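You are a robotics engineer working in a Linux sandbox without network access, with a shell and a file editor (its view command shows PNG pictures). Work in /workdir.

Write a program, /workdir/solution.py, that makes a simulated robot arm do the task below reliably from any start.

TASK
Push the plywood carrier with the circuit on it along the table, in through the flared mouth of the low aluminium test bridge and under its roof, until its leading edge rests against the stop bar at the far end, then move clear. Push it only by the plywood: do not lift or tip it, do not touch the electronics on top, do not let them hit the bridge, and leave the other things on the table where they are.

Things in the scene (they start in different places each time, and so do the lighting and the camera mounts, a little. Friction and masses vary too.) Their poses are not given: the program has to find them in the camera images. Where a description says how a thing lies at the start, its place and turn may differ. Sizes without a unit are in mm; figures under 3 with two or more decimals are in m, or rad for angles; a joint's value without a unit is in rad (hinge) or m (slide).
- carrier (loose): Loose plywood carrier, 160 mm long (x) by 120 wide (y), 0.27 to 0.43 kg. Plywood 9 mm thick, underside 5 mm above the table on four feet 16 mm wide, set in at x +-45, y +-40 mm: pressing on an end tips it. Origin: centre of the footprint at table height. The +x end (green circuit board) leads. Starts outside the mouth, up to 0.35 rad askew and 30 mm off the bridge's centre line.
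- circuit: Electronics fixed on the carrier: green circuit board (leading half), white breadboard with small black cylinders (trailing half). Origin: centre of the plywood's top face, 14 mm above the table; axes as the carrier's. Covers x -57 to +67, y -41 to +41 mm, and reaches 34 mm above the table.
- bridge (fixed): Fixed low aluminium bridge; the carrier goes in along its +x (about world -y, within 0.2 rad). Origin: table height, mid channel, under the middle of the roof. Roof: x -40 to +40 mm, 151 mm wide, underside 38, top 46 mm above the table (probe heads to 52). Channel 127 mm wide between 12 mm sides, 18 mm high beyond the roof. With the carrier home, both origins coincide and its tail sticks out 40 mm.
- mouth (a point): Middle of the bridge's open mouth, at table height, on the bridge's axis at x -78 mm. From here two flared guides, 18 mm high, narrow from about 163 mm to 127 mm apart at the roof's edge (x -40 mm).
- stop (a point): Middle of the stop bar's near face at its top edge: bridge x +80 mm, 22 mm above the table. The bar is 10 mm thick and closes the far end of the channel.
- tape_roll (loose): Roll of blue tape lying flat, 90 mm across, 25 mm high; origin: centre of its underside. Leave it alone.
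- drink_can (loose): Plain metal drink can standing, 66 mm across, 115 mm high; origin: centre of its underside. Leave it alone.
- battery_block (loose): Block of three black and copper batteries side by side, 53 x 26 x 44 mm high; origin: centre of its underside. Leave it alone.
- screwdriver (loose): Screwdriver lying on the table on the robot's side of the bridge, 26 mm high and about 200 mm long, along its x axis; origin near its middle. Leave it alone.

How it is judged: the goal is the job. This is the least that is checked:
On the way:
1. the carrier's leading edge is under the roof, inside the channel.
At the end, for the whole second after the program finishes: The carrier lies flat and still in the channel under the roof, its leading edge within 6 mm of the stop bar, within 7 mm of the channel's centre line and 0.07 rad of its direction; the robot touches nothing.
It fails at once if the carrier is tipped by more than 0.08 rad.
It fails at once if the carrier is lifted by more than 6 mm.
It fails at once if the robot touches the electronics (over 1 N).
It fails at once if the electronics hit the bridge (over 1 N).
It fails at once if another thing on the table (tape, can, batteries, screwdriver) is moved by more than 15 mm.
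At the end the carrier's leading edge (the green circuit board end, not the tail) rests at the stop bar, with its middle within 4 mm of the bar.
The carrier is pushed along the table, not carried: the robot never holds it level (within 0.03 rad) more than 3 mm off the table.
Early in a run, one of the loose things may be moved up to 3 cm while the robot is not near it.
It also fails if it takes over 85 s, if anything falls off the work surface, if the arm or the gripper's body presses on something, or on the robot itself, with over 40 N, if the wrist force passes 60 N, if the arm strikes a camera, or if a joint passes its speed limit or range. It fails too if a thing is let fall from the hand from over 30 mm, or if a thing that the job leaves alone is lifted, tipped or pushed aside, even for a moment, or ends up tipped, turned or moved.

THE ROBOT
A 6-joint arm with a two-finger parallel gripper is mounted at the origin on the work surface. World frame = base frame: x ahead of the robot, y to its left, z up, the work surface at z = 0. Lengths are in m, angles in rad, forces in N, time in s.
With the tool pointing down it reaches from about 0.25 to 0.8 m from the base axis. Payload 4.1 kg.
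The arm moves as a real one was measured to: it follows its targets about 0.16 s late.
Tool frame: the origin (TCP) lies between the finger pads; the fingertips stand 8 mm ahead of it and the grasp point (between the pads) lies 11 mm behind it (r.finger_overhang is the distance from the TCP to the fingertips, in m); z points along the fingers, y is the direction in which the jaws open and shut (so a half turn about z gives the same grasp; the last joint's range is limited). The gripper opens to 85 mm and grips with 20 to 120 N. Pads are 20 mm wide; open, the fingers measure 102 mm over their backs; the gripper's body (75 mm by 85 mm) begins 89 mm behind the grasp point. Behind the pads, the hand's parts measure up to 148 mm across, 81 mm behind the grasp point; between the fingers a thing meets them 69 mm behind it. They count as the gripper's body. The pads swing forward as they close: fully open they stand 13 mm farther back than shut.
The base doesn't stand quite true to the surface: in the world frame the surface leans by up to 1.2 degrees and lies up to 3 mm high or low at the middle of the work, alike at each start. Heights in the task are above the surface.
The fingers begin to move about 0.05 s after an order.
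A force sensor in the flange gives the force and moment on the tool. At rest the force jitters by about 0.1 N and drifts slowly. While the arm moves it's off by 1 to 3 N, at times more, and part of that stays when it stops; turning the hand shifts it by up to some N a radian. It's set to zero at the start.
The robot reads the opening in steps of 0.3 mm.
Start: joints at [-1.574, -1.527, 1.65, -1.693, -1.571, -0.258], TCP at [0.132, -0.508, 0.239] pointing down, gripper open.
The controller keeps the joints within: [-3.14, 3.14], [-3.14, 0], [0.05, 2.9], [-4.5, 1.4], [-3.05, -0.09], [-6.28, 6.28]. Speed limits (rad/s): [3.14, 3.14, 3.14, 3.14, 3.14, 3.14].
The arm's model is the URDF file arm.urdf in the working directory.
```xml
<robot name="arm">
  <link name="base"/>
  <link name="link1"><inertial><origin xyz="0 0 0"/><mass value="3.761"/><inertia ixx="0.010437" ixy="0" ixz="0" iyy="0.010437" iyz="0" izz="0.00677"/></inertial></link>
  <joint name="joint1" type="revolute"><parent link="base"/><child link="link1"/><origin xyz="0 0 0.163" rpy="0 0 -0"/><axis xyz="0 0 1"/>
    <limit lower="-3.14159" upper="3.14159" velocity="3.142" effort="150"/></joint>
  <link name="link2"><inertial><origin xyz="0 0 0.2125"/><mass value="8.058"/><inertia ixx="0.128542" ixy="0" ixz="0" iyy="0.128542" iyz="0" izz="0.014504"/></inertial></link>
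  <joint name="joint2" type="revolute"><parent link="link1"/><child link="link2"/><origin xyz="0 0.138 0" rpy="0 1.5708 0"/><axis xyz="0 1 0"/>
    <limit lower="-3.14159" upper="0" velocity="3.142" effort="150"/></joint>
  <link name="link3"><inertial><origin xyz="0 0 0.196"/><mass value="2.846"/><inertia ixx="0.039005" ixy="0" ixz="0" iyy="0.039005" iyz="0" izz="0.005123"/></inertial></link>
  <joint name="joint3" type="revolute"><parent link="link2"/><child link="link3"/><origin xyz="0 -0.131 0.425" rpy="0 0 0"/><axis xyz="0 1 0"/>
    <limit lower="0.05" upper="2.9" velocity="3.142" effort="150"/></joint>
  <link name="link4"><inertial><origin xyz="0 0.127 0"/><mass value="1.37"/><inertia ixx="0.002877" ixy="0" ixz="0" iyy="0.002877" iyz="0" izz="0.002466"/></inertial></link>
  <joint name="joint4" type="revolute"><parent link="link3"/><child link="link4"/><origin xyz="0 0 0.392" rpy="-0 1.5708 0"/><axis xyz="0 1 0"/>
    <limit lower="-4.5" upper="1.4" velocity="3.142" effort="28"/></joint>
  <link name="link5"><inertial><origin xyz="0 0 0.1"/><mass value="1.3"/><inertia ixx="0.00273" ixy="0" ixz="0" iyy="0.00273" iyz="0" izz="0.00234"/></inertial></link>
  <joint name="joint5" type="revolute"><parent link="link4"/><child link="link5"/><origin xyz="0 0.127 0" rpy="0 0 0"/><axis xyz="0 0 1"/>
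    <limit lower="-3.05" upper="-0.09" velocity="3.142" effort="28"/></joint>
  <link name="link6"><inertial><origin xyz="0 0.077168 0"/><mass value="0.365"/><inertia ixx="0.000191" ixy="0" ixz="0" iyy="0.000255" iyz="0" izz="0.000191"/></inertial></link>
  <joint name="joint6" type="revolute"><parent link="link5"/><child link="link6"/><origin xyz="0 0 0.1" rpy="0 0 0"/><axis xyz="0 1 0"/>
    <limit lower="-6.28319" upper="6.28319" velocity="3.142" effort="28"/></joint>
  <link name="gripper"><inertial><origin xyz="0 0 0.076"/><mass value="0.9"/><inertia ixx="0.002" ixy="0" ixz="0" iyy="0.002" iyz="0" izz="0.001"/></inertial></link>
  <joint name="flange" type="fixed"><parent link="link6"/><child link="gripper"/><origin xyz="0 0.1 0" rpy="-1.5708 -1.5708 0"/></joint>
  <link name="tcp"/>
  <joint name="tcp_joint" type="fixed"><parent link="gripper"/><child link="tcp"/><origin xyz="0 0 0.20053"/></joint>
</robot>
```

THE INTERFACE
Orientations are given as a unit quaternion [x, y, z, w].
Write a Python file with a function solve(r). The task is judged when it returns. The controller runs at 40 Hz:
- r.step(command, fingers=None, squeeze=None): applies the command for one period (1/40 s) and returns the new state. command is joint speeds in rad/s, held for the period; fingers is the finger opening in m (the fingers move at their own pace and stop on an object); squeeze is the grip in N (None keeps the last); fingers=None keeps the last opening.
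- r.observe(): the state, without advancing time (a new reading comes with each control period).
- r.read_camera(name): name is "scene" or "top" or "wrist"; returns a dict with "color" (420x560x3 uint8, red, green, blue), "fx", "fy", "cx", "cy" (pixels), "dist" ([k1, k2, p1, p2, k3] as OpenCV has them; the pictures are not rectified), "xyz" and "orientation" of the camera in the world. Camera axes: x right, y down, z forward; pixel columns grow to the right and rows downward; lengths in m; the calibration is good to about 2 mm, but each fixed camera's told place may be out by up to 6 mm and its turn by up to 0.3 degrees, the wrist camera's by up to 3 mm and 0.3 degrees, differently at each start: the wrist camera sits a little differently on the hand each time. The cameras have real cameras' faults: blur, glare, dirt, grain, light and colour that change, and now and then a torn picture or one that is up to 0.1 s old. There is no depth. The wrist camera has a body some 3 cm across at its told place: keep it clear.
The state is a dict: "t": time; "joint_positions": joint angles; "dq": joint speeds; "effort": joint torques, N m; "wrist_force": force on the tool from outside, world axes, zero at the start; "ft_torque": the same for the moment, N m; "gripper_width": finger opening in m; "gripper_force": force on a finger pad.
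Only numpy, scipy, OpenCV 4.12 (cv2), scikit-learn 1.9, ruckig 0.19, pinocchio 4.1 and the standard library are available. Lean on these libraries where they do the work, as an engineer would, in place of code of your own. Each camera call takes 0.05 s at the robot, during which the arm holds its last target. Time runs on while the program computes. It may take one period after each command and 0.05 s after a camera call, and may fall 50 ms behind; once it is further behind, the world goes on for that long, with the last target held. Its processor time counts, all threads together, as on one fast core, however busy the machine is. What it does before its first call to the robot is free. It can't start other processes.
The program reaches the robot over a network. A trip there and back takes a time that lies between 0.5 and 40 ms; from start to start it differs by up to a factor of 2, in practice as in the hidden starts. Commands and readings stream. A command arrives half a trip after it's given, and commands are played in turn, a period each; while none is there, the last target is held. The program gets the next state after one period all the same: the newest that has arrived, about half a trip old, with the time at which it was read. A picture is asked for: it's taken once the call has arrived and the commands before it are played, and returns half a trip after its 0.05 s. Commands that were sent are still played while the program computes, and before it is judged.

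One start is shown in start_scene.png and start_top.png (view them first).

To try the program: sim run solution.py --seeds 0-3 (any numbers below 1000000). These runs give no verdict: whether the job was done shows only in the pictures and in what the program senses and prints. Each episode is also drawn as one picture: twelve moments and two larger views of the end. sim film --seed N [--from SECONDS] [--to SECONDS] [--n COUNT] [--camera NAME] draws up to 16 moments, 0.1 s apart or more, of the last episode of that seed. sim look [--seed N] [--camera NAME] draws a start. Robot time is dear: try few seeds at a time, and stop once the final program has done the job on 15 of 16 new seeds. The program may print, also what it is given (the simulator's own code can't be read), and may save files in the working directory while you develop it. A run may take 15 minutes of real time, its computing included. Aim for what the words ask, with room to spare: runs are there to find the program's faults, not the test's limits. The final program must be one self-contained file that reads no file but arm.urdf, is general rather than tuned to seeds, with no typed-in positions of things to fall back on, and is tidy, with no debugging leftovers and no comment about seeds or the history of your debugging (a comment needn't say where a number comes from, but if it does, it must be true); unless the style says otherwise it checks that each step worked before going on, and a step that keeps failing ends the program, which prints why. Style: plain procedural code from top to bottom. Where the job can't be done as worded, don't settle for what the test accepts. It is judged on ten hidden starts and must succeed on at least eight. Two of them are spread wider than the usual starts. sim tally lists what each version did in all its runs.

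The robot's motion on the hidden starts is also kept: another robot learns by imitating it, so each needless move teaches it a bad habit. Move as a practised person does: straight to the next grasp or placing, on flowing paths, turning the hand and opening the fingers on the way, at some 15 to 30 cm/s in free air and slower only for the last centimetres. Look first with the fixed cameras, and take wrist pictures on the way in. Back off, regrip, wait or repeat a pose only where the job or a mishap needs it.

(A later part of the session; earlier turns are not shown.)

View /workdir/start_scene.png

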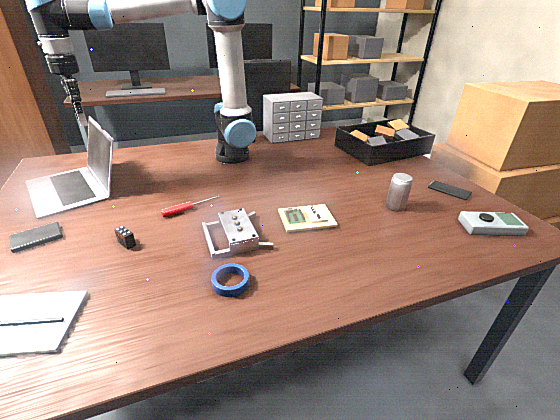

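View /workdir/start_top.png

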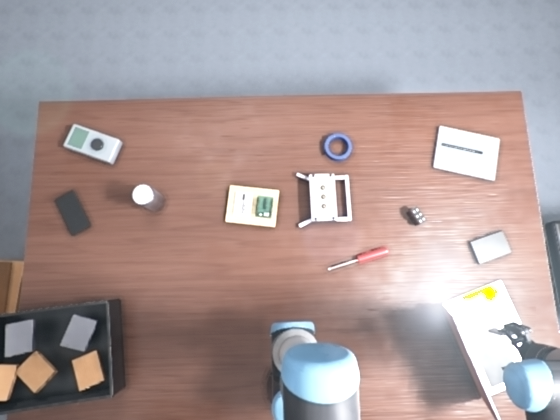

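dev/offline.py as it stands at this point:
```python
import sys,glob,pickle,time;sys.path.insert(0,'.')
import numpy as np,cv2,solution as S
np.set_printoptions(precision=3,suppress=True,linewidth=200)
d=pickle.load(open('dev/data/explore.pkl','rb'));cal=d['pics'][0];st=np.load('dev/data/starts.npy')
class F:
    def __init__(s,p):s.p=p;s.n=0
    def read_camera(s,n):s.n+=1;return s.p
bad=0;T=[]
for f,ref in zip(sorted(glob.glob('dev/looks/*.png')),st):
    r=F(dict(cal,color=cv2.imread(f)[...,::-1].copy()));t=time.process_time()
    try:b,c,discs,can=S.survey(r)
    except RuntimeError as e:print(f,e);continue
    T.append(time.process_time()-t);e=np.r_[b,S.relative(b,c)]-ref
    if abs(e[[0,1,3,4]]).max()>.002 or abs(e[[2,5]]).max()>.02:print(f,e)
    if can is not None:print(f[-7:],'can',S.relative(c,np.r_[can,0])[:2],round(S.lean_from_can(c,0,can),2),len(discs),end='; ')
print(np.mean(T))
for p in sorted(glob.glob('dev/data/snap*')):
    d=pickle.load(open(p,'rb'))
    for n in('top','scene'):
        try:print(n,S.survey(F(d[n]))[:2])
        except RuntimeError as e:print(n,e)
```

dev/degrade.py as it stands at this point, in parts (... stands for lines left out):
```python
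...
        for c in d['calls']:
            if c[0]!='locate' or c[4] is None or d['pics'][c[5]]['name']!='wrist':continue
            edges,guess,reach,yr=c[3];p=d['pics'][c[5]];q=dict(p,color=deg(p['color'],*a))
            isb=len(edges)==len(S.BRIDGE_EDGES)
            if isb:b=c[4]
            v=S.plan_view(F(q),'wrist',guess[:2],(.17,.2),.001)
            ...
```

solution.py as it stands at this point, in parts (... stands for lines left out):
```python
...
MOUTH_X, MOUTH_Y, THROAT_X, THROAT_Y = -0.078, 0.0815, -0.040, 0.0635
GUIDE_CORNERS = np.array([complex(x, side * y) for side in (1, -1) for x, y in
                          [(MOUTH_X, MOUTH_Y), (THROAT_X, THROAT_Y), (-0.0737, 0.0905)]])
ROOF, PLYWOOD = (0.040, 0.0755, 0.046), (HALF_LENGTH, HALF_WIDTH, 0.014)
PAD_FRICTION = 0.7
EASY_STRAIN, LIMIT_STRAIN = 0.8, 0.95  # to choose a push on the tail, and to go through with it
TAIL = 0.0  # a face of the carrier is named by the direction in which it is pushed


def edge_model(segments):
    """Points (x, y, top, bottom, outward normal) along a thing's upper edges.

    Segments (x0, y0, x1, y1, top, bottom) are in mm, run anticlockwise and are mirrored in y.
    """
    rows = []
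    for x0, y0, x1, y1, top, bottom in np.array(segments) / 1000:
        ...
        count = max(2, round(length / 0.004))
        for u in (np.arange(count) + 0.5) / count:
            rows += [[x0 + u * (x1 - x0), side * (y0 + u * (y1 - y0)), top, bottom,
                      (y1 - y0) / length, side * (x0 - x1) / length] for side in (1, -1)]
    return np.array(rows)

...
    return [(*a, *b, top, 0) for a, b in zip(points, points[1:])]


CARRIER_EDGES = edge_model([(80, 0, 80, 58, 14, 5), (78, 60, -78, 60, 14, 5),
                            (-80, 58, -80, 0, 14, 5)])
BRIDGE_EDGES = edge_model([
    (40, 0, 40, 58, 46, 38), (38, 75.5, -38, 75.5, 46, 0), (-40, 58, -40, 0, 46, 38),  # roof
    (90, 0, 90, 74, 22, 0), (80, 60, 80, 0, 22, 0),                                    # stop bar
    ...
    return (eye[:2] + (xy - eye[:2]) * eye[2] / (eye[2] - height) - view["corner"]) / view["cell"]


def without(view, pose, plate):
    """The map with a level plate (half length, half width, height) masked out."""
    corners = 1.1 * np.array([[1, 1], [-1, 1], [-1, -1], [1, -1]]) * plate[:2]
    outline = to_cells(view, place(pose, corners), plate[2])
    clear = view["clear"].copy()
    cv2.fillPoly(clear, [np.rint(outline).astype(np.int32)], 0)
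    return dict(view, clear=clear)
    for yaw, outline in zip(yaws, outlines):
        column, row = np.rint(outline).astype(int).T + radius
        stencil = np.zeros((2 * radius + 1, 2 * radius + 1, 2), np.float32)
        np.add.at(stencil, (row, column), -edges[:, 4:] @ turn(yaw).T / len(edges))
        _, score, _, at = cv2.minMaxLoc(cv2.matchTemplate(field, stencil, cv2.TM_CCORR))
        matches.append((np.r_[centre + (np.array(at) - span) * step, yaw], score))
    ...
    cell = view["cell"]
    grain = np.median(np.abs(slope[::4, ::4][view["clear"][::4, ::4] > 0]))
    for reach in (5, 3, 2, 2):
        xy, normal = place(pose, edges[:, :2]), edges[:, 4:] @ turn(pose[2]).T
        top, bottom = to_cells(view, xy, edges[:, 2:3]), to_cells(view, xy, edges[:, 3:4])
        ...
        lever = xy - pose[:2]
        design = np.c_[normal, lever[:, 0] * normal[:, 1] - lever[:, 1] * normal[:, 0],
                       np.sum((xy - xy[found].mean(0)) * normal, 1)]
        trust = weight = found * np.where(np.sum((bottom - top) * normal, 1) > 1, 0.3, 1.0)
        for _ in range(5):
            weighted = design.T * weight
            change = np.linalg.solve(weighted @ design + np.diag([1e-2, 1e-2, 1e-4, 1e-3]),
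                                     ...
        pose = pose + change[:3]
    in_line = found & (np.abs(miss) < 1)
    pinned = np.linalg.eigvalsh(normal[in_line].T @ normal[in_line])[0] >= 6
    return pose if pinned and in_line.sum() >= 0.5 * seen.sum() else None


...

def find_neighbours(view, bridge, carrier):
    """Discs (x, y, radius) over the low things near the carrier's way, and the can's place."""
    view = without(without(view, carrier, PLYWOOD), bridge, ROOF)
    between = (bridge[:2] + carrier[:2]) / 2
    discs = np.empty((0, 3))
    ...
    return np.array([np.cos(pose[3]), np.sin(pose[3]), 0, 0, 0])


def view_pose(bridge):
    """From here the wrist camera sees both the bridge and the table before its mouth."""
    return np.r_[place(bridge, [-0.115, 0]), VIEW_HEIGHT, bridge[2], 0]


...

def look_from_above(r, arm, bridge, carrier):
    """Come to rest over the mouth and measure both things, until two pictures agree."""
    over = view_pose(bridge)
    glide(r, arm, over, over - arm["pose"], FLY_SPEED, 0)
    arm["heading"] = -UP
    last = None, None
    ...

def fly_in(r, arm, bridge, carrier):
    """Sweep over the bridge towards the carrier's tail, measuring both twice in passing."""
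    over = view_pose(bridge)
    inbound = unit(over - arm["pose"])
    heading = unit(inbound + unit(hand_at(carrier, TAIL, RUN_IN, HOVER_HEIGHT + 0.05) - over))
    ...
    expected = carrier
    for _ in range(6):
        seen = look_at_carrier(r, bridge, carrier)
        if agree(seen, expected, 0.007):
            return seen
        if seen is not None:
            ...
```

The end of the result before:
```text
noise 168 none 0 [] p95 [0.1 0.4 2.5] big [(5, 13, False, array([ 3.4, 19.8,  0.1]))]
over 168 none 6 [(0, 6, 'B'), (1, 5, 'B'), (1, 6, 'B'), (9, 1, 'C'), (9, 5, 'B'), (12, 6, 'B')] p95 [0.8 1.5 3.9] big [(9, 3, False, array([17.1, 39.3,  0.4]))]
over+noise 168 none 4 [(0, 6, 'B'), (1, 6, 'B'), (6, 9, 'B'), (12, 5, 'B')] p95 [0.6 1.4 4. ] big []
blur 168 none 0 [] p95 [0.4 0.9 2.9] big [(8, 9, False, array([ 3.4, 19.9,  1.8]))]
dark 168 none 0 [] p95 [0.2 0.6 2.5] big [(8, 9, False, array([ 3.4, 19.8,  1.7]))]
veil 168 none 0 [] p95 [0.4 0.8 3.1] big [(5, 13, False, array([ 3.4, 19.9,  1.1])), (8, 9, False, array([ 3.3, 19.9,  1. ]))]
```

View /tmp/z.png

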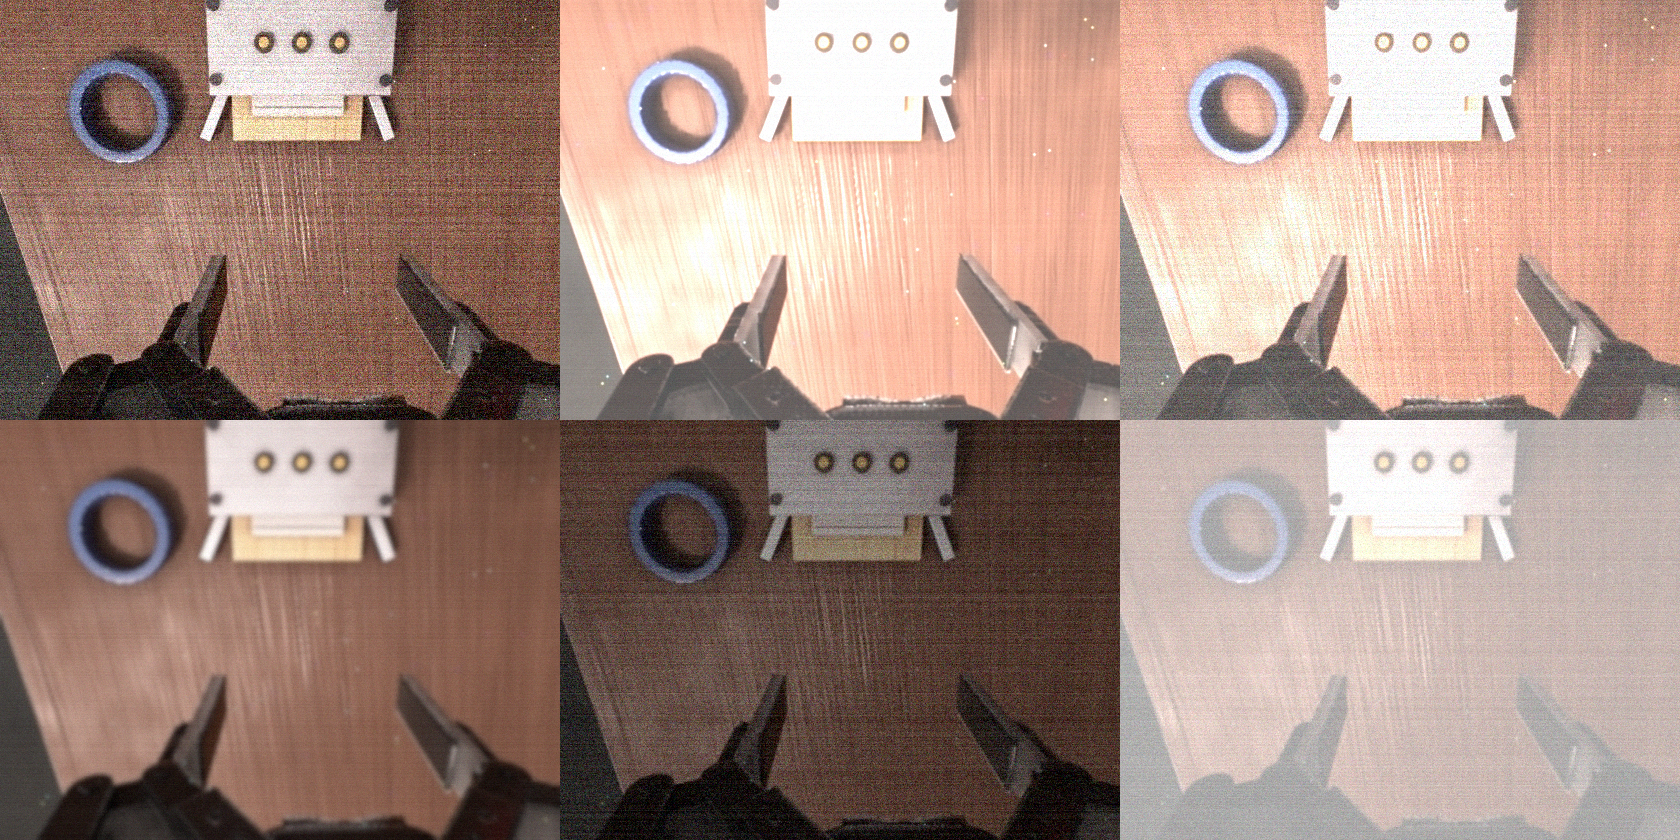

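```bash
cd /workdir; cat > dev/pcb.py <<'E'
import sys,glob,pickle;sys.path.insert(0,'.')
import numpy as np,cv2,solution as S
class F:
    def __init__(s,p):s.p=p
    def read_camera(s,n):return s.p
runs=[pickle.load(open(f,'rb')) for f in sorted(glob.glob('dev/data/run_*'))];ims=[]
for k,i in((0,3),(5,3),(9,2),(4,6)):
    d=runs[k];c=[c for c in d['calls'] if c[0]=='locate' and c[5]==i][-1];pose=c[4]
    v=S.plan_view(F(d['pics'][i]),'wrist',pose[:2],(.13,.13),.0005)
    u,w=np.meshgrid(np.arange(720),np.arange(560));P=np.c_[(u.ravel()-360)/4000,(280-w.ravel())/4000]
    m=S.to_cells(v,S.place(pose,P),.018).reshape(560,720,2).astype('f4');im=cv2.remap(v['color'][...,::-1],m,None,cv2.INTER_CUBIC).copy()
    im[::40,::4]=(255,0,0);im[::4,::40]=(255,0,0);ims.append(im)
cv2.imwrite('/tmp/z.png',np.vstack([np.hstack(ims[:2]),np.hstack(ims[2:])]))
E
python dev/pcb.py
```

View /tmp/z.png

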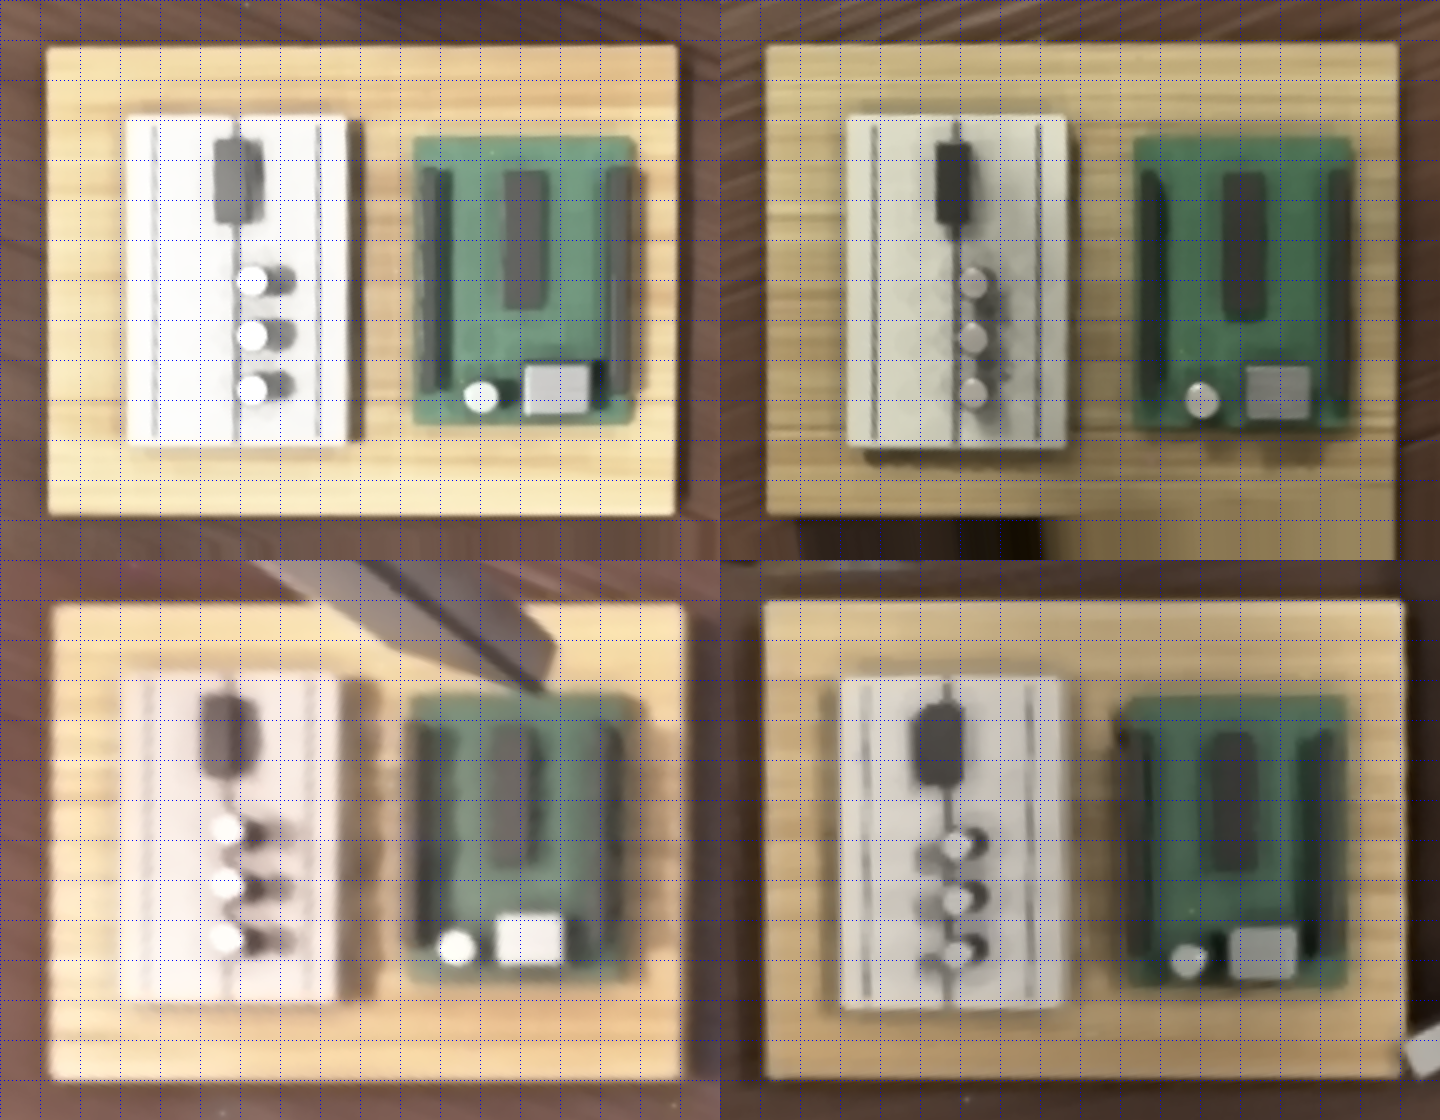

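```bash
cd /workdir; python - <<'E'
s=open('solution.py').read()
def rep(a,b,n=1):
    global s
    assert s.count(a)==n,(a,s.count(a))
    s=s.replace(a,b)
rep('''def edge_model(segments):
    """Points (x, y, top, bottom, outward normal) along a thing's upper edges.

    Segments (x0, y0, x1, y1, top, bottom) are in mm, run anticlockwise and are mirrored in y.
''','''def edge_model(segments, trust=1.0):
    """Points (x, y, top, bottom, normal x, normal y, trust) along a thing's upper edges.

    Segments (x0, y0, x1, y1, top, bottom) are in mm, have their brighter side on the left and
    are mirrored in y. The normal points to the darker side.
''')
rep("side * (x0 - x1) / length] for side","side * (x0 - x1) / length, trust] for side")
rep('''CARRIER_EDGES = edge_model([(80, 0, 80, 58, 14, 5), (78, 60, -78, 60, 14, 5),
                            (-80, 58, -80, 0, 14, 5)])
''','''PLYWOOD_EDGES = edge_model([(80, 0, 80, 58, 14, 5), (78, 60, -78, 60, 14, 5),
                            (-80, 58, -80, 0, 14, 5)])
BOARD_EDGES = edge_model([(13, 0, 13, 35, 20, 20), (15, 36, 65, 36, 20, 20),
                          (67, 35, 67, 0, 20, 20)], trust=0.1)
CARRIER_EDGES = np.vstack([PLYWOOD_EDGES, BOARD_EDGES])
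''')
rep("edges[:, 4:]","edges[:, 4:6]",2)
rep('''        trust = weight = found * np.where(np.sum((bottom - top) * normal, 1) > 1, 0.3, 1.0)
''','''        wall_shows = np.sum((bottom - top) * normal, 1) > 1
        trust = weight = found * edges[:, 6] * np.where(wall_shows, 0.3, 1.0)
''')
rep("in_line.sum() >= 0.5 * seen.sum()","edges[in_line, 6].sum() >= 0.5 * edges[seen, 6].sum()")
rep('''ROOF, PLYWOOD = (0.040, 0.0755, 0.046), (HALF_LENGTH, HALF_WIDTH, 0.014)
''','''# Level plates (from x, to x, half width, height) that cover a thing in a picture.
BRIDGE_COVER, CARRIER_COVER = (-0.044, 0.094, 0.083, 0.046), (-0.088, 0.088, 0.066, 0.014)
''')
rep('''def without(view, pose, plate):
    """The map with a level plate (half length, half width, height) masked out."""
    corners = 1.1 * np.array([[1, 1], [-1, 1], [-1, -1], [1, -1]]) * plate[:2]
    outline = to_cells(view, place(pose, corners), plate[2])
''','''def without(view, pose, cover):
    """The map with one thing masked out."""
    x0, x1, y, height = cover
    outline = to_cells(view, place(pose, [[x0, y], [x1, y], [x1, -y], [x0, -y]]), height)
''')
rep(", ROOF)",", BRIDGE_COVER)",3);rep(", PLYWOOD)",", CARRIER_COVER)")
rep('''def view_pose(bridge):
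    """From here the wrist camera sees both the bridge and the table before its mouth."""
    return np.r_[place(bridge, [-0.115, 0]), VIEW_HEIGHT, bridge[2], 0]''','''def view_pose(bridge, x):
    """A pose over the bridge's axis from which the wrist camera sees the bridge and the carrier."""
    return np.r_[place(bridge, [x, 0]), VIEW_HEIGHT, bridge[2], 0]''')
rep('''    over = view_pose(bridge)
    glide''','''    over = view_pose(bridge, MOUTH_X)
    glide''')
rep("    over = view_pose(bridge)\n","    over = view_pose(bridge, MOUTH_X - 0.035)\n")
rep("agree(seen, expected, 0.007)","agree(seen, expected, 0.008)")
open('solution.py','w').write(s)
E
sed -i 's/S.ROOF/S.BRIDGE_COVER/; s/isb=len(edges)==len(S.BRIDGE_EDGES)/isb=len(edges)==len(S.BRIDGE_EDGES);edges=S.BRIDGE_EDGES if isb else S.CARRIER_EDGES/; s/cases={/cases={"clean":(1,0,0,0),/; s/ims\[:3\]/ims[1:4]/; s/ims\[3:\]/ims[4:]/' dev/degrade.py
OMP_NUM_THREADS=1 python dev/degrade.py;  OMP_NUM_THREADS=1 python dev/offline.py | cut -c1-600; awk 'length>100' solution.py; cat solution.py
```

```text
clean 168 none 0 [] p95 [0.1 0.2 0.9] big [(4, 8, False, array([ 7.3, 43.8,  2.2]))]
noise 168 none 0 [] p95 [0.1 0.3 2.1] big []
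over 168 none 6 [(0, 6, 'B'), (1, 5, 'B'), (1, 6, 'B'), (2, 6, 'B'), (9, 1, 'C'), (12, 5, 'B')] p95 [0.6 1.5 4.2] big []
over+noise 168 none 7 [(0, 6, 'B'), (1, 5, 'B'), (1, 6, 'B'), (3, 5, 'B'), (6, 9, 'B'), (12, 5, 'B'), (12, 6, 'B')] p95 [0.7 1.4 3.5] big []
blur 168 none 0 [] p95 [0.3 0.8 2.8] big []
dark 168 none 0 [] p95 [0.2 0.5 3.1] big []
veil 168 none 1 [(4, 11, 'C')] p95 [0.3 0.8 3.4] big [(8, 9, False, array([0.5, 3.8, 0.5]))]
001.png can [-0.159  0.19 ] 0.0 8; 002.png can [-0.278  0.006] 0.0 8; 008.png can [-0.225  0.055] 0.0 9; 011.png can [-0.233  0.102] 0.0 9; 013.png can [-0.195  0.068] 0.05 8; 104.png can [-0.177 -0.097] 0.02 1; 105.png can [-0.217  0.102] 0.0 8; 112.png can [-0.249 -0.05 ] 0.0 9; 113.png can [-0.248 -0.071] 0.0 1; 119.png can [-0.193 -0.169] 0.0 1; 123.png can [-0.236 -0.1  ] 0.0 9; 125.png can [-0.169  0.027] 0.3 8; 128.png can [-0.194  0.103] 0.0 9; 131.png can [-0.211 -0.048] 0.03 9; 133.png can [-0.186  0.202] 0.0 8; 134.png can [-0.229  0.09 ] 0.0 1; 141.png can [-0.172 -0.071] 0.15 9; 1
top (array([ 0.44 ,  0.058, -1.392]), array([ 0.391,  0.301, -1.455]))
scene the fixed cameras do not show the bridge and the carrier
top (array([ 0.573, -0.072, -1.771]), array([ 0.638,  0.132, -1.605]))
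scene (array([ 0.555, -0.07 , -1.762]), array([ 0.622,  0.135, -1.599]))
"""Push the circuit carrier into the test bridge until it rests against the stop bar.

The two open fingers push on the plywood's tail edge. With both in contact the carrier follows
the hand, so it is steered through the mouth and home in one stroke. A carrier too far out of
line for that is first pushed over from its side.

Lengths are in m, in the table's frame. A thing's pose is (x, y, yaw). The hand's pose is
(x, y, z, yaw, lean), taken midway between the leading corners of the two fingertips.
"""
import cv2
import numpy as np
import pinocchio as pin
import ruckig
from scipy.interpolate import BSpline, CubicHermiteSpline
from scipy.optimize import least_squares
from scipy.spatial.transform import Rotation

cv2.setNumThreads(1)

# ---------------------------------------------------------------- robot and work cell

PERIOD = 1 / 40
MODEL = pin.buildModelFromUrdf("arm.urdf")
DATA = MODEL.createData()
TCP = MODEL.getFrameId("tcp")
# The table's plane in the base frame, calibrated by touching it with the fingertips.
TABLE = pin.SE3(pin.exp3(np.array([-0.01575, -0.01085, 0.0])), np.array([0.0, 0.0, -0.0076]))
FINGERTIPS = np.array([0.010, 0.0, -0.005])  # their leading corners in the tool frame, jaws open
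FINGER_SPREAD = 0.046                        # from the tool's axis to the middle of a pad
# The part of the wrist picture that the open gripper covers, in pixels.
HAND_OUTLINE = np.array([[0, 420], [60, 340], [140, 330], [205, 245], [243, 245], [243, 310],
                         [230, 365], [270, 385], [420, 385], [430, 365], [385, 300], [385, 245],
                         [420, 245], [520, 330], [560, 335], [560, 420]], np.int32)

PATH_WEIGHTS = np.array([1, 1, 1, 0.15, 0.15])  # counts the hand's turns as path length
UP = np.array([0.0, 0.0, 1.0, 0.0, 0.0])
FLY_SPEED, SWING_SPEED, DOWN_SPEED, TOUCH_SPEED = 0.28, 0.23, 0.14, 0.04
STEER_SPEED, PUSH_SPEED, SEAT_SPEED = 0.08, 0.11, 0.015
VIEW_HEIGHT, HOVER_HEIGHT, PUSH_HEIGHT = 0.20, 0.07, 0.005
RUN_IN = 0.015  # the fingers come down this far from the plywood
# Rises in the wrist force, in N, that mean the hand has met something that does not give way.
TOUCH_FORCE, TAIL_PUSH_FORCE, SIDE_PUSH_FORCE = 7.0, 10.0, 15.0
MAX_TRIES = 4

# ---------------------------------------------------------------- the things

HALF_LENGTH, HALF_WIDTH = 0.080, 0.060
FEET = np.array([0.045 + 0.04j, 0.045 - 0.04j, -0.045 + 0.04j, -0.045 - 0.04j])
MOUTH_X, MOUTH_Y, THROAT_X, THROAT_Y = -0.078, 0.0815, -0.040, 0.0635
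GUIDE_CORNERS = np.array([complex(x, side * y) for side in (1, -1) for x, y in
                          [(MOUTH_X, MOUTH_Y), (THROAT_X, THROAT_Y), (-0.0737, 0.0905)]])
# Level plates (from x, to x, half width, height) that cover a thing in a picture.
BRIDGE_COVER, CARRIER_COVER = (-0.044, 0.094, 0.083, 0.046), (-0.088, 0.088, 0.066, 0.014)
PAD_FRICTION = 0.7
EASY_STRAIN, LIMIT_STRAIN = 0.8, 0.95  # to choose a push on the tail, and to go through with it
TAIL = 0.0  # a face of the carrier is named by the direction in which it is pushed


def edge_model(segments, trust=1.0):
    """Points (x, y, top, bottom, normal x, normal y, trust) along a thing's upper edges.

    Segments (x0, y0, x1, y1, top, bottom) are in mm, have their brighter side on the left and
    are mirrored in y. The normal points to the darker side.
    """
    rows = []
    for x0, y0, x1, y1, top, bottom in np.array(segments) / 1000:
        length = np.hypot(x1 - x0, y1 - y0)
        count = max(2, round(length / 0.004))
        for u in (np.arange(count) + 0.5) / count:
            rows += [[x0 + u * (x1 - x0), side * (y0 + u * (y1 - y0)), top, bottom,
                      (y1 - y0) / length, side * (x0 - x1) / length, trust] for side in (1, -1)]
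    return np.array(rows)


def half_circle(radius, top, hole=False):
    angles = np.linspace(np.pi, 0, 13) if hole else np.linspace(0, np.pi, 13)
    points = radius * np.c_[np.cos(angles), np.sin(angles)]
    return [(*a, *b, top, 0) for a, b in zip(points, points[1:])]


PLYWOOD_EDGES = edge_model([(80, 0, 80, 58, 14, 5), (78, 60, -78, 60, 14, 5),
                            (-80, 58, -80, 0, 14, 5)])
BOARD_EDGES = edge_model([(13, 0, 13, 35, 20, 20), (15, 36, 65, 36, 20, 20),
                          (67, 35, 67, 0, 20, 20)], trust=0.1)
CARRIER_EDGES = np.vstack([PLYWOOD_EDGES, BOARD_EDGES])
BRIDGE_EDGES = edge_model([
    (40, 0, 40, 58, 46, 38), (38, 75.5, -38, 75.5, 46, 0), (-40, 58, -40, 0, 46, 38),  # roof
    (90, 0, 90, 74, 22, 0), (80, 60, 80, 0, 22, 0),                                    # stop bar
    (78, 75.5, 48, 75.5, 18, 0), (48, 63.5, 78, 63.5, 18, 0),                          # sides
    (-77, 81, -50, 68.2, 18, 0), (-47, 77.9, -73, 90.2, 18, 0),                        # guides
    (-73.7, 90.5, -78, 81.5, 18, 0)])
TAPE_EDGES = edge_model(half_circle(45, 25) + half_circle(33, 25, hole=True))
CAN_EDGES = edge_model(half_circle(33, 115))
HANDLE_EDGES = edge_model([(50, 0, 50, 10, 13, 0), (45, 13, -45, 13, 13, 0),
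                           (-50, 10, -50, 0, 13, 0)])
GREY, BLUE, RED = (0.3, 0.6, 0.1), (-1, 0, 1), (1, -1, 0)


# ---------------------------------------------------------------- plane geometry

def turn(angle):
    return np.array([[np.cos(angle), -np.sin(angle)], [np.sin(angle), np.cos(angle)]])


def place(pose, points):
    return np.asarray(points) @ turn(pose[2]).T + pose[:2]


def compose(frame, pose):
    return np.r_[place(frame, pose[:2]), frame[2] + pose[2]]


def relative(frame, pose):
    angle = (pose[2] - frame[2] + np.pi) % (2 * np.pi) - np.pi
    return np.r_[(pose[:2] - frame[:2]) @ turn(frame[2]), angle]


def agree(first, second, distance):
    """Whether two sightings were both made and show the same pose."""
    return (first is not None and second is not None and abs(first[2] - second[2]) < 0.05
            and np.linalg.norm(first[:2] - second[:2]) < distance)


# ---------------------------------------------------------------- seeing

def plan_view(r, camera, centre, half_size, cell):
    """Take a picture and redraw it as a map of the table around centre, one pixel to a cell."""
    shot = r.read_camera(camera)
    eye = TABLE.actInv(np.asarray(shot["xyz"], float))
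    axes = TABLE.rotation.T @ Rotation.from_quat(shot["orientation"]).as_matrix()
    corner = np.asarray(centre) - half_size
    cell_to_ray = axes.T @ np.c_[[cell, 0, 0], [0, cell, 0], np.r_[corner, 0] - eye]
    lens = np.array([[shot["fx"], 0, shot["cx"]], [0, shot["fy"], shot["cy"]], [0, 0, 1]])
    size = [int(2 * half / cell) for half in half_size]
    u, v = cv2.initUndistortRectifyMap(lens, np.asarray(shot["dist"], float),
                                       np.linalg.inv(cell_to_ray), np.eye(3), size, cv2.CV_32FC1)
    color = shot["color"]
    clear = np.ones(color.shape[:2], np.uint8)
    if camera == "wrist":
        color = cv2.medianBlur(color, 3)
        cv2.fillPoly(clear, [HAND_OUTLINE], 0)
    color = cv2.remap(color, u, v, cv2.INTER_LINEAR, borderMode=cv2.BORDER_REPLICATE)
    clear = cv2.erode(cv2.remap(clear, u, v, cv2.INTER_NEAREST), np.ones((5, 5), np.uint8))
    return {"eye": eye, "corner": corner, "cell": cell, "color": color, "clear": clear}


def to_cells(view, xy, height):
    """Where points standing above the table appear in the map."""
    eye = view["eye"]
    return (eye[:2] + (xy - eye[:2]) * eye[2] / (eye[2] - height) - view["corner"]) / view["cell"]


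def without(view, pose, cover):
    """The map with one thing masked out."""
    x0, x1, y, height = cover
    outline = to_cells(view, place(pose, [[x0, y], [x1, y], [x1, -y], [x0, -y]]), height)
    clear = view["clear"].copy()
    cv2.fillPoly(clear, [np.rint(outline).astype(np.int32)], 0)
    return dict(view, clear=clear)


def slopes(view, tint):
    """The gradient of one mix of the colour channels."""
    image = cv2.transform(view["color"].astype(np.float32), np.float32([tint]))
    image = cv2.GaussianBlur(image, (0, 0), 0.8)
    return cv2.merge([cv2.Sobel(image, -1, *axis) * view["clear"] for axis in ((1, 0), (0, 1))])


def search(view, slope, edges, centre, reach, yaws):
    """The pose within reach of centre where the edges match best, and its score from 0 to 1."""
    shrink = round(0.003 / view["cell"])
    cell = view["cell"] * shrink
    slope = cv2.resize(slope, None, fx=1 / shrink, fy=1 / shrink, interpolation=cv2.INTER_AREA)
    size = cv2.magnitude(*cv2.split(slope))[..., None]
    typical = np.median(size[size > 0]) if size.any() else 0.0
    field = cv2.GaussianBlur(slope / (size + 3 * float(typical) + 1), (0, 0), 0.7)

    middle = to_cells(view, centre, edges[:, 2].mean())
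    outlines = [(to_cells(view, place(np.r_[centre, yaw], edges[:, :2]), edges[:, 2:3]) - middle)
                / shrink for yaw in yaws]
    radius, span = int(np.abs(outlines).max()) + 1, int(reach / cell)
    shift = np.c_[np.eye(2), radius + span + 0.5 - (middle + 0.5) / shrink]
    field = cv2.warpAffine(field, shift, (2 * (radius + span) + 1,) * 2)
    step = cell * (1 - edges[:, 2].mean() / view["eye"][2])

    matches = []
    for yaw, outline in zip(yaws, outlines):
        column, row = np.rint(outline).astype(int).T + radius
        stencil = np.zeros((2 * radius + 1, 2 * radius + 1, 2), np.float32)
        np.add.at(stencil, (row, column), -edges[:, 4:6] @ turn(yaw).T / len(edges))
        _, score, _, at = cv2.minMaxLoc(cv2.matchTemplate(field, stencil, cv2.TM_CCORR))
        matches.append((np.r_[centre + (np.array(at) - span) * step, yaw], score))
    return max(matches, key=lambda match: match[1])


def refine(view, slope, edges, pose):
    """Fit the edges to a fraction of a cell. None if too few of them are found in line."""
    cell = view["cell"]
    grain = np.median(np.abs(slope[::4, ::4][view["clear"][::4, ::4] > 0]))
    for reach in (5, 3, 2, 2):
        xy, normal = place(pose, edges[:, :2]), edges[:, 4:6] @ turn(pose[2]).T
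        top, bottom = to_cells(view, xy, edges[:, 2:3]), to_cells(view, xy, edges[:, 3:4])
        steps = np.arange(-reach, reach + 0.1, 0.25)
        probes = (top[:, None] + normal[:, None] * steps[:, None]).astype(np.float32)
        fall = -np.sum(cv2.remap(slope, probes, None, cv2.INTER_CUBIC) * normal[:, None], 2)
        seen = cv2.remap(view["clear"], probes, None, cv2.INTER_NEAREST).all(1)
        offset = steps[fall.argmax(1)]
        found = seen & (np.abs(offset) < reach) & (fall.max(1) > 3 * grain)
        if found.sum() < 15:
            return None

        # The unknowns are shift, turn and scale. An edge whose side wall shows is less sharp.
        lever = xy - pose[:2]
        design = np.c_[normal, lever[:, 0] * normal[:, 1] - lever[:, 1] * normal[:, 0],
                       np.sum((xy - xy[found].mean(0)) * normal, 1)]
        wall_shows = np.sum((bottom - top) * normal, 1) > 1
        trust = weight = found * edges[:, 6] * np.where(wall_shows, 0.3, 1.0)
        for _ in range(5):
            weighted = design.T * weight
            change = np.linalg.solve(weighted @ design + np.diag([1e-2, 1e-2, 1e-4, 1e-3]),
                                     weighted @ offset * cell)
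            miss = offset - design @ change / cell
            weight = trust / (1 + (miss / 0.5) ** 2)
        pose = pose + change[:3]
    in_line = found & (np.abs(miss) < 1)
    pinned = np.linalg.eigvalsh(normal[in_line].T @ normal[in_line])[0] >= 6
    return pose if pinned and edges[in_line, 6].sum() >= 0.5 * edges[seen, 6].sum() else None


def locate(view, edges, guess, reach, yaw_reach):
    """A thing's pose near a guess, or None."""
    slope = slopes(view, GREY)
    yaws = guess[2] + np.arange(-yaw_reach, yaw_reach + 0.01, 0.06)
    pose, _ = search(view, slope, edges, guess[:2], reach, yaws)
    return refine(view, slope, edges, pose)


def find_neighbours(view, bridge, carrier):
    """Discs (x, y, radius) over the low things near the carrier's way, and the can's place."""
    view = without(without(view, carrier, CARRIER_COVER), bridge, BRIDGE_COVER)
    between = (bridge[:2] + carrier[:2]) / 2
    discs = np.empty((0, 3))
    tape, score = search(view, slopes(view, BLUE), TAPE_EDGES, between, 0.25, [0])
    if score > 0.4:
        discs = np.vstack([discs, [*tape[:2], 0.045]])
    yaws = bridge[2] + np.pi + np.arange(-1.0, 1.01, 0.1)
    handle, score = search(view, slopes(view, RED), HANDLE_EDGES, bridge[:2], 0.25, yaws)
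    if score > 0.5:
        axis = place(handle, np.c_[np.linspace(-0.04, 0.15, 8), np.zeros(8)])
        discs = np.vstack([discs, np.c_[axis, np.full(8, 0.013)]])
    tail = place(carrier, [-HALF_LENGTH, 0])
    can, score = search(view, slopes(view, GREY), CAN_EDGES, tail, 0.2, [0])
    return discs, can[:2] if score > 0.5 else None


def survey(r):
    """Search the arm's whole reach with the fixed cameras."""
    reach_centre = np.array([0.55, 0.0])
    for camera in ("top", "top", "scene", "top", "scene"):
        view = plan_view(r, camera, reach_centre, (0.42, 0.65), 0.003)
        bridge = locate(view, BRIDGE_EDGES, np.r_[reach_centre, -np.pi / 2], 0.36, 0.42)
        if bridge is None:
            continue
        carrier = locate(view, CARRIER_EDGES, compose(bridge, [-0.25, 0, 0]), 0.11, 0.6)
        if carrier is not None:
            return bridge, carrier, *find_neighbours(view, bridge, carrier)
    raise RuntimeError("the fixed cameras do not show the bridge and the carrier")


def look_at_both(r, bridge, carrier, reach=0.045):
    """The bridge's and the carrier's poses from one wrist picture; None for one not found."""
    view = plan_view(r, "wrist", (bridge[:2] + carrier[:2]) / 2, (0.19, 0.28), 0.001)
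< truncated lines 285-328 >
... @ turn(bridge[2]), discs[:, 2] + 0.005]
    progress = np.linspace(0, 1, 31)
    xs = start[0] + progress * max(-0.095 - start[0], 0.02)
    basis = BSpline.design_matrix(progress, np.r_[0, 0, 0, np.linspace(0, 1, 8), 1, 1, 1], 3)
    basis, scale = basis.toarray(), np.array([0.08, 1.0])
    margin = np.interp(xs, [-0.16, -0.12], [0.008, 0.0035])[:, None]

    def paths_of(knots):
        shape = basis[:, 1:-2] @ (knots.reshape(-1, 7, 2) * scale) + basis[:, :1] * start[1:]
        return np.dstack([np.tile(xs, (len(shape), 1)), shape])

    def costs(knots):
        paths = paths_of(knots)
        load = strain(paths)
        terms = [0.3 * load, load ** 3, 500 * np.maximum(margin - clearance(paths, discs), 0),
                 60 * np.diff(paths[..., 1:] / scale, 2, axis=1)]
        return np.hstack([term.reshape(len(paths), -1) for term in terms])

    def jacobian(knots):
        values = costs(np.vstack([knots, knots + 1e-6 * np.eye(len(knots))]))
        return (values[1:] - values[0]).T / 1e-6

    straight = np.outer(np.linspace(1, 0, 9)[1:-1], start[1:] / scale).ravel()
    best = least_squares(lambda knots: costs(knots)[0], straight, jacobian, ftol=1e-3, max_nfev=20)
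    path = paths_of(best.x)[0]
    peak = np.abs(strain(path)).max() if clearance(path, discs).min() > 0.001 else np.inf
    if start[0] + HALF_LENGTH > MOUTH_X + 0.015:
        peak = 0.0  # the nose is already between the guides, and they lead it in
    return np.array([compose(bridge, pose) for pose in path]), peak


def outer_side(bridge, carrier):
    """The long side of the carrier that a push towards the bridge's centre line acts on."""
    return -np.pi / 2 * np.sign(relative(bridge, compose(carrier, [0.04, 0, 0]))[1])


def plan_side_push(bridge, carrier, face):
    """An arc that brings the carrier onto the centre line, parallel and clear of the guides."""
    start = relative(bridge, carrier)
    length = max(-np.sign(face) * start[1], 0.06 * abs(start[2]), 0.01)
    yaws = np.linspace(start[2], 0, 21)
    steps = np.c_[np.cos(yaws + face), np.sin(yaws + face)] * length / 20
    path = np.c_[start[:2] + np.cumsum(steps, 0) - steps[0], yaws]
    too_near = path[-1, 0] + HALF_LENGTH - (MOUTH_X - 0.02)
    path[:, 0] -= np.linspace(0, np.clip(too_near, 0, 0.4 * length), len(path))
    return np.array([compose(bridge, pose) for pose in path])


def hand_at(carrier, face, gap=0.0, height=PUSH_HEIGHT, lean=0.0):
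    """The hand's pose square to a face of the carrier and a gap away from it."""
    depth = HALF_LENGTH if face == TAIL else HALF_WIDTH
    x, y, yaw = compose(compose(carrier, [0, 0, face]), [-depth - gap, 0, 0])
    return np.array([x, y, height, yaw, lean])


def lean_from_can(carrier, face, can):
    """The forward lean that keeps the gripper's body off a can standing close behind it."""
    if can is None:
        return 0.0
    distance = np.linalg.norm(can - hand_at(carrier, face, RUN_IN)[:2])
    return np.interp(distance, [0.08, 0.13], [0.3, 0.0])


# ---------------------------------------------------------------- moving

def tool_pose(joints):
    pin.framesForwardKinematics(MODEL, DATA, joints)
    return DATA.oMf[TCP]


def hand_pose(joints):
    tool = tool_pose(joints)
    axes = tool.rotation
    return np.r_[TABLE.actInv(tool.act(FINGERTIPS)), np.arctan2(axes[1, 0], axes[0, 0]),
                 -np.arcsin(axes[2, 0])]


def start_arm(r):
    """The arm's record: its joint and hand targets, how it is moving and what it senses."""
    state = r.observe()
    joints = np.array(state["joint_positions"])
    return {"joints": joints, "pose": hand_pose(joints), "speed": 0.0, "heading": UP,
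            "state": state, "mean_force": np.zeros(3)}


def command(r, arm, pose):
    """Send the hand's target to a pose in one control period."""
    axes = Rotation.from_euler("ZYX", [pose[3], pose[4], np.pi]).as_matrix()
    position = TABLE.act(pose[:3]) - axes @ FINGERTIPS
    joints = arm["joints"]
    for _ in range(2):
        tool = tool_pose(joints)
        error = np.r_[position - tool.translation, pin.log3(axes @ tool.rotation.T)]
        jacobian = pin.computeFrameJacobian(MODEL, DATA, joints, TCP, pin.LOCAL_WORLD_ALIGNED)
        joints = joints + np.linalg.solve(jacobian, error)
    if np.any(joints < MODEL.lowerPositionLimit) or np.any(joints > MODEL.upperPositionLimit):
        raise RuntimeError("the hand's way leads out of the arm's reach")
    speeds = np.clip((joints - arm["joints"]) / PERIOD, -2.5, 2.5)
    state = r.step(speeds)
    arm.update(state=state, joints=arm["joints"] + speeds * PERIOD, pose=pose,
               mean_force=0.8 * arm["mean_force"] + 0.2 * np.asarray(state["wrist_force"]))


def unit(direction):
    return direction / np.linalg.norm(direction * PATH_WEIGHTS)


def follow(r, arm, poses, speed, end_speed, max_force=np.inf, free_force=None):
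    """Run along the poses, flowing on from the last move.

    If the wrist force departs by more than max_force from free_force (by default, from what it
    has lately been), stop there and return False.
    """
    if free_force is None:
        free_force = arm["mean_force"]
    path = np.vstack([arm["pose"], poses])
    along = np.r_[0, np.cumsum(np.linalg.norm(np.diff(path, axis=0) * PATH_WEIGHTS, axis=1))]
    motion, timing = ruckig.InputParameter(1), ruckig.Trajectory(1)
    motion.current_velocity, motion.target_position = [arm["speed"]], [along[-1]]
    end_speed = min(end_speed, np.sqrt(arm["speed"] ** 2 + 0.3 * along[-1]))
    motion.target_velocity, motion.max_velocity = [end_speed], [speed]
    motion.max_acceleration, motion.max_jerk = [0.8], [12.0]
    ruckig.Ruckig(1).calculate(motion, timing)
    for time in np.linspace(0, timing.duration, max(1, round(timing.duration / PERIOD)) + 1)[1:]:
        distance = timing.at_time(time)[0][0]
        command(r, arm, np.array([np.interp(distance, along, column) for column in path.T]))
        if np.linalg.norm(arm["state"]["wrist_force"] - free_force) > max_force:
            command(r, arm, hand_pose(arm["state"]["joint_positions"]))
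            arm["speed"] = 0.0
            return False
    arm.update(speed=end_speed, heading=unit(path[-1] - path[-2]))
    return True


def curve(start, heading, goal, goal_heading):
    """Poses along a smooth curve that leaves and arrives in the given directions."""
    chord = np.linalg.norm((goal - start) * PATH_WEIGHTS)
    spline = CubicHermiteSpline([0, chord], [start, goal], [unit(heading), unit(goal_heading)])
    return spline(np.linspace(0, chord, 41)[1:])


def glide(r, arm, goal, goal_heading, speed, end_speed):
    follow(r, arm, curve(arm["pose"], arm["heading"], goal, goal_heading), speed, end_speed)


def hold(r, arm, seconds):
    for _ in range(round(seconds / PERIOD)):
        command(r, arm, arm["pose"])
    arm["speed"] = 0.0


def ahead(pose):
    return np.array([np.cos(pose[3]), np.sin(pose[3]), 0, 0, 0])


def view_pose(bridge, x):
    """A pose over the bridge's axis from which the wrist camera sees the bridge and the carrier."""
    return np.r_[place(bridge, [x, 0]), VIEW_HEIGHT, bridge[2], 0]


# ---------------------------------------------------------------- the steps of the job

def look_from_above(r, arm, bridge, carrier):
    """Come to rest over the mouth and measure both things, until two pictures agree."""
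    over = view_pose(bridge, MOUTH_X)
    glide(r, arm, over, over - arm["pose"], FLY_SPEED, 0)
    arm["heading"] = -UP
    last = None, None
    for reach in (0.045, 0.045, 0.045, 0.08, 0.08, 0.08):
        hold(r, arm, 0.075)
        seen = look_at_both(r, bridge, carrier, reach)
        if agree(seen[0], last[0], 0.003) and agree(seen[1], last[1], 0.003):
            return seen
        last = seen
    raise RuntimeError("the wrist camera does not show the bridge and the carrier")


def fly_in(r, arm, bridge, carrier):
    """Sweep over the bridge towards the carrier's tail, measuring both twice in passing."""
    over = view_pose(bridge, MOUTH_X - 0.035)
    inbound = unit(over - arm["pose"])
    heading = unit(inbound + unit(hand_at(carrier, TAIL, RUN_IN, HOVER_HEIGHT + 0.05) - over))
    arm["heading"] = inbound + 0.3 * UP  # arch over the clutter beside the start
    sightings = []
    for offset in (-0.035, 0.025):
        glide(r, arm, over + offset * heading, heading, FLY_SPEED, SWING_SPEED)
        sightings.append(look_at_both(r, bridge, carrier))
    (bridge_1, carrier_1), (bridge_2, carrier_2) = sightings
    carrier = next(pose for pose in (carrier_2, carrier_1, carrier) if pose is not None)
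    if agree(bridge_1, bridge_2, 0.004):
        return (bridge_1 + bridge_2) / 2, carrier
    follow(r, arm, [arm["pose"] + 0.04 * heading], SWING_SPEED, 0)
    arm["heading"] = -heading
    return look_from_above(r, arm, bridge, carrier)


def swing_down(r, arm, bridge, carrier, face, can):
    """Swing down behind a face of the carrier and measure the carrier from close by.

    A sighting that differs from what was expected has to be confirmed by another.
    """
    hover = hand_at(carrier, face, RUN_IN, HOVER_HEIGHT, lean_from_can(carrier, face, can))
    glide(r, arm, hover, -UP, SWING_SPEED, DOWN_SPEED)
    expected = carrier
    for _ in range(6):
        seen = look_at_carrier(r, bridge, carrier)
        if agree(seen, expected, 0.008):
            return seen
        if seen is not None:
            expected = seen
        hold(r, arm, 0.075)
    raise RuntimeError("the wrist camera does not show the carrier")


def touch_down(r, arm, carrier, face, can):
    """Lower the fingers beside the plywood and bring them up to it. False if they are blocked."""
    lean = lean_from_can(carrier, face, can)
    low = hand_at(carrier, face, RUN_IN, PUSH_HEIGHT + 0.005, lean)
    level = hand_at(carrier, face, RUN_IN - 0.004, PUSH_HEIGHT, lean)
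    down = curve(arm["pose"], -UP, low, -UP)
    if not follow(r, arm, down, DOWN_SPEED, TOUCH_SPEED, TOUCH_FORCE):
        follow(r, arm, [arm["pose"] + HOVER_HEIGHT * UP], DOWN_SPEED, DOWN_SPEED)
        return False
    run_in = [*curve(low, -UP, level, ahead(level)), hand_at(carrier, face, lean=lean)]
    follow(r, arm, run_in, TOUCH_SPEED, TOUCH_SPEED)
    return True


def lift_off(r, arm):
    """Draw the fingers back from the plywood, then up above the electronics."""
    back = -ahead(arm["pose"])
    clear = arm["pose"] + 0.007 * back
    rising = clear + 0.008 * back + 0.012 * UP
    arm["speed"] = 0.0
    follow(r, arm, [clear, *curve(clear, back, rising, UP)], 0.07, 0.07)
    follow(r, arm, [rising + 0.05 * UP], SWING_SPEED, SWING_SPEED)


def carrier_at_fingers(hand, face):
    depth = HALF_LENGTH if face == TAIL else HALF_WIDTH
    return compose(hand[[0, 1, 3]], [depth, 0, -face])


def push_from_side(r, arm, bridge, carrier, face):
    """Shift and turn the carrier into line. Returns where it should now lie."""
    path = plan_side_push(bridge, carrier, face)
    poses = [hand_at(pose, face, lean=arm["pose"][4]) for pose in path[1:]]
    follow(r, arm, poses, STEER_SPEED, 0, SIDE_PUSH_FORCE)
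    hold(r, arm, 0.15)
    return carrier_at_fingers(hand_pose(arm["state"]["joint_positions"]), face)


def measure_slip(r, arm, bridge):
    """The pose of the carrier's tail relative to the fingers; zero if the picture is no use."""
    before = hand_pose(arm["state"]["joint_positions"])
    seen = look_at_carrier(r, bridge, carrier_at_fingers(before, TAIL), 0.025)
    if seen is None:
        return np.zeros(3)
    hand = (before + hand_pose(r.observe()["joint_positions"])) / 2
    return relative(hand[[0, 1, 3]], compose(seen, [-HALF_LENGTH, 0, 0]))


def steer_in(r, arm, bridge, path, free_force):
    """Push the carrier along the path, checking in the mouth that it follows the fingers.

    Returns its sideways slip, which is made up for, or None if it is stuck or does not follow.
    """
    leans = np.linspace(arm["pose"][4], 0, len(path))
    poses = np.array([hand_at(pose, TAIL, lean=lean) for pose, lean in zip(path, leans)])
    noses = [relative(bridge, pose)[0] + HALF_LENGTH for pose in path]
    mouth = np.clip(np.searchsorted(noses, MOUTH_X + 0.01), 8, len(path) - 8)
    if not follow(r, arm, poses[1:mouth], STEER_SPEED, STEER_SPEED, TAIL_PUSH_FORCE, free_force):
        return None
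    _, slip, twist = measure_slip(r, arm, bridge)
    if abs(slip) > 0.012 or abs(twist) > 0.15:
        return None
    blend = np.minimum(np.arange(1, len(path) - mouth + 1) / 8, 1)
    poses[mouth:, :2] += np.outer(blend, turn(bridge[2]) @ [0, -slip])
    if not follow(r, arm, poses[mouth:], STEER_SPEED, STEER_SPEED, TAIL_PUSH_FORCE, free_force):
        return None
    return slip


def push_home(r, arm, bridge, path):
    """Steer the carrier into the channel and on to the stop bar. True if it is felt to stop."""
    free_force, start_x, slip = arm["mean_force"], relative(bridge, path[0])[0], 0.0
    if start_x + HALF_LENGTH < THROAT_X:
        slip = steer_in(r, arm, bridge, path, free_force)
        if slip is None:
            return False
    near, beyond = [hand_at(compose(bridge, [x, -slip, 0]), TAIL) for x in (-0.006, 0.012)]
    if start_x < -0.012:
        if not follow(r, arm, [near], PUSH_SPEED, SEAT_SPEED, TAIL_PUSH_FORCE, free_force):
            return True
    return not follow(r, arm, [beyond], SEAT_SPEED, 0, TOUCH_FORCE)


def do_job(r):
    arm = start_arm(r)
    bridge, carrier, discs, can = survey(r)
    bridge, carrier = fly_in(r, arm, bridge, carrier)

    for _ in range(MAX_TRIES):
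        if plan_steering(bridge, carrier, discs)[1] > EASY_STRAIN:
            side = outer_side(bridge, carrier)
            carrier = swing_down(r, arm, bridge, carrier, side, can)
            if not touch_down(r, arm, carrier, side, can):
                continue
            carrier = push_from_side(r, arm, bridge, carrier, side)
            lift_off(r, arm)

        carrier = swing_down(r, arm, bridge, carrier, TAIL, can)
        path, peak_strain = plan_steering(bridge, carrier, discs)
        if peak_strain > LIMIT_STRAIN:
            follow(r, arm, [arm["pose"] - 0.015 * UP], DOWN_SPEED, 0)
            arm["heading"] = UP
            continue
        if not touch_down(r, arm, carrier, TAIL, can):
            continue
        felt_stop = push_home(r, arm, bridge, path)
        carrier = carrier_at_fingers(arm["pose"], TAIL)
        lift_off(r, arm)

        bridge, carrier = look_from_above(r, arm, bridge, carrier)
        x, y, yaw = relative(bridge, carrier)
        if felt_stop and abs(x) < 0.003 and abs(y) < 0.006 and abs(yaw) < 0.06:
            print(f"The carrier is home: {1000 * x:+.1f} mm along the channel, "
                  f"{1000 * y:+.1f} mm across it, {yaw:+.3f} rad askew.")
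            return
    raise RuntimeError(f"the carrier is not home after {MAX_TRIES} tries")


def solve(r):
    try:
        do_job(r)
    except RuntimeError as reason:
        print(f"Giving up: {reason}.")
```

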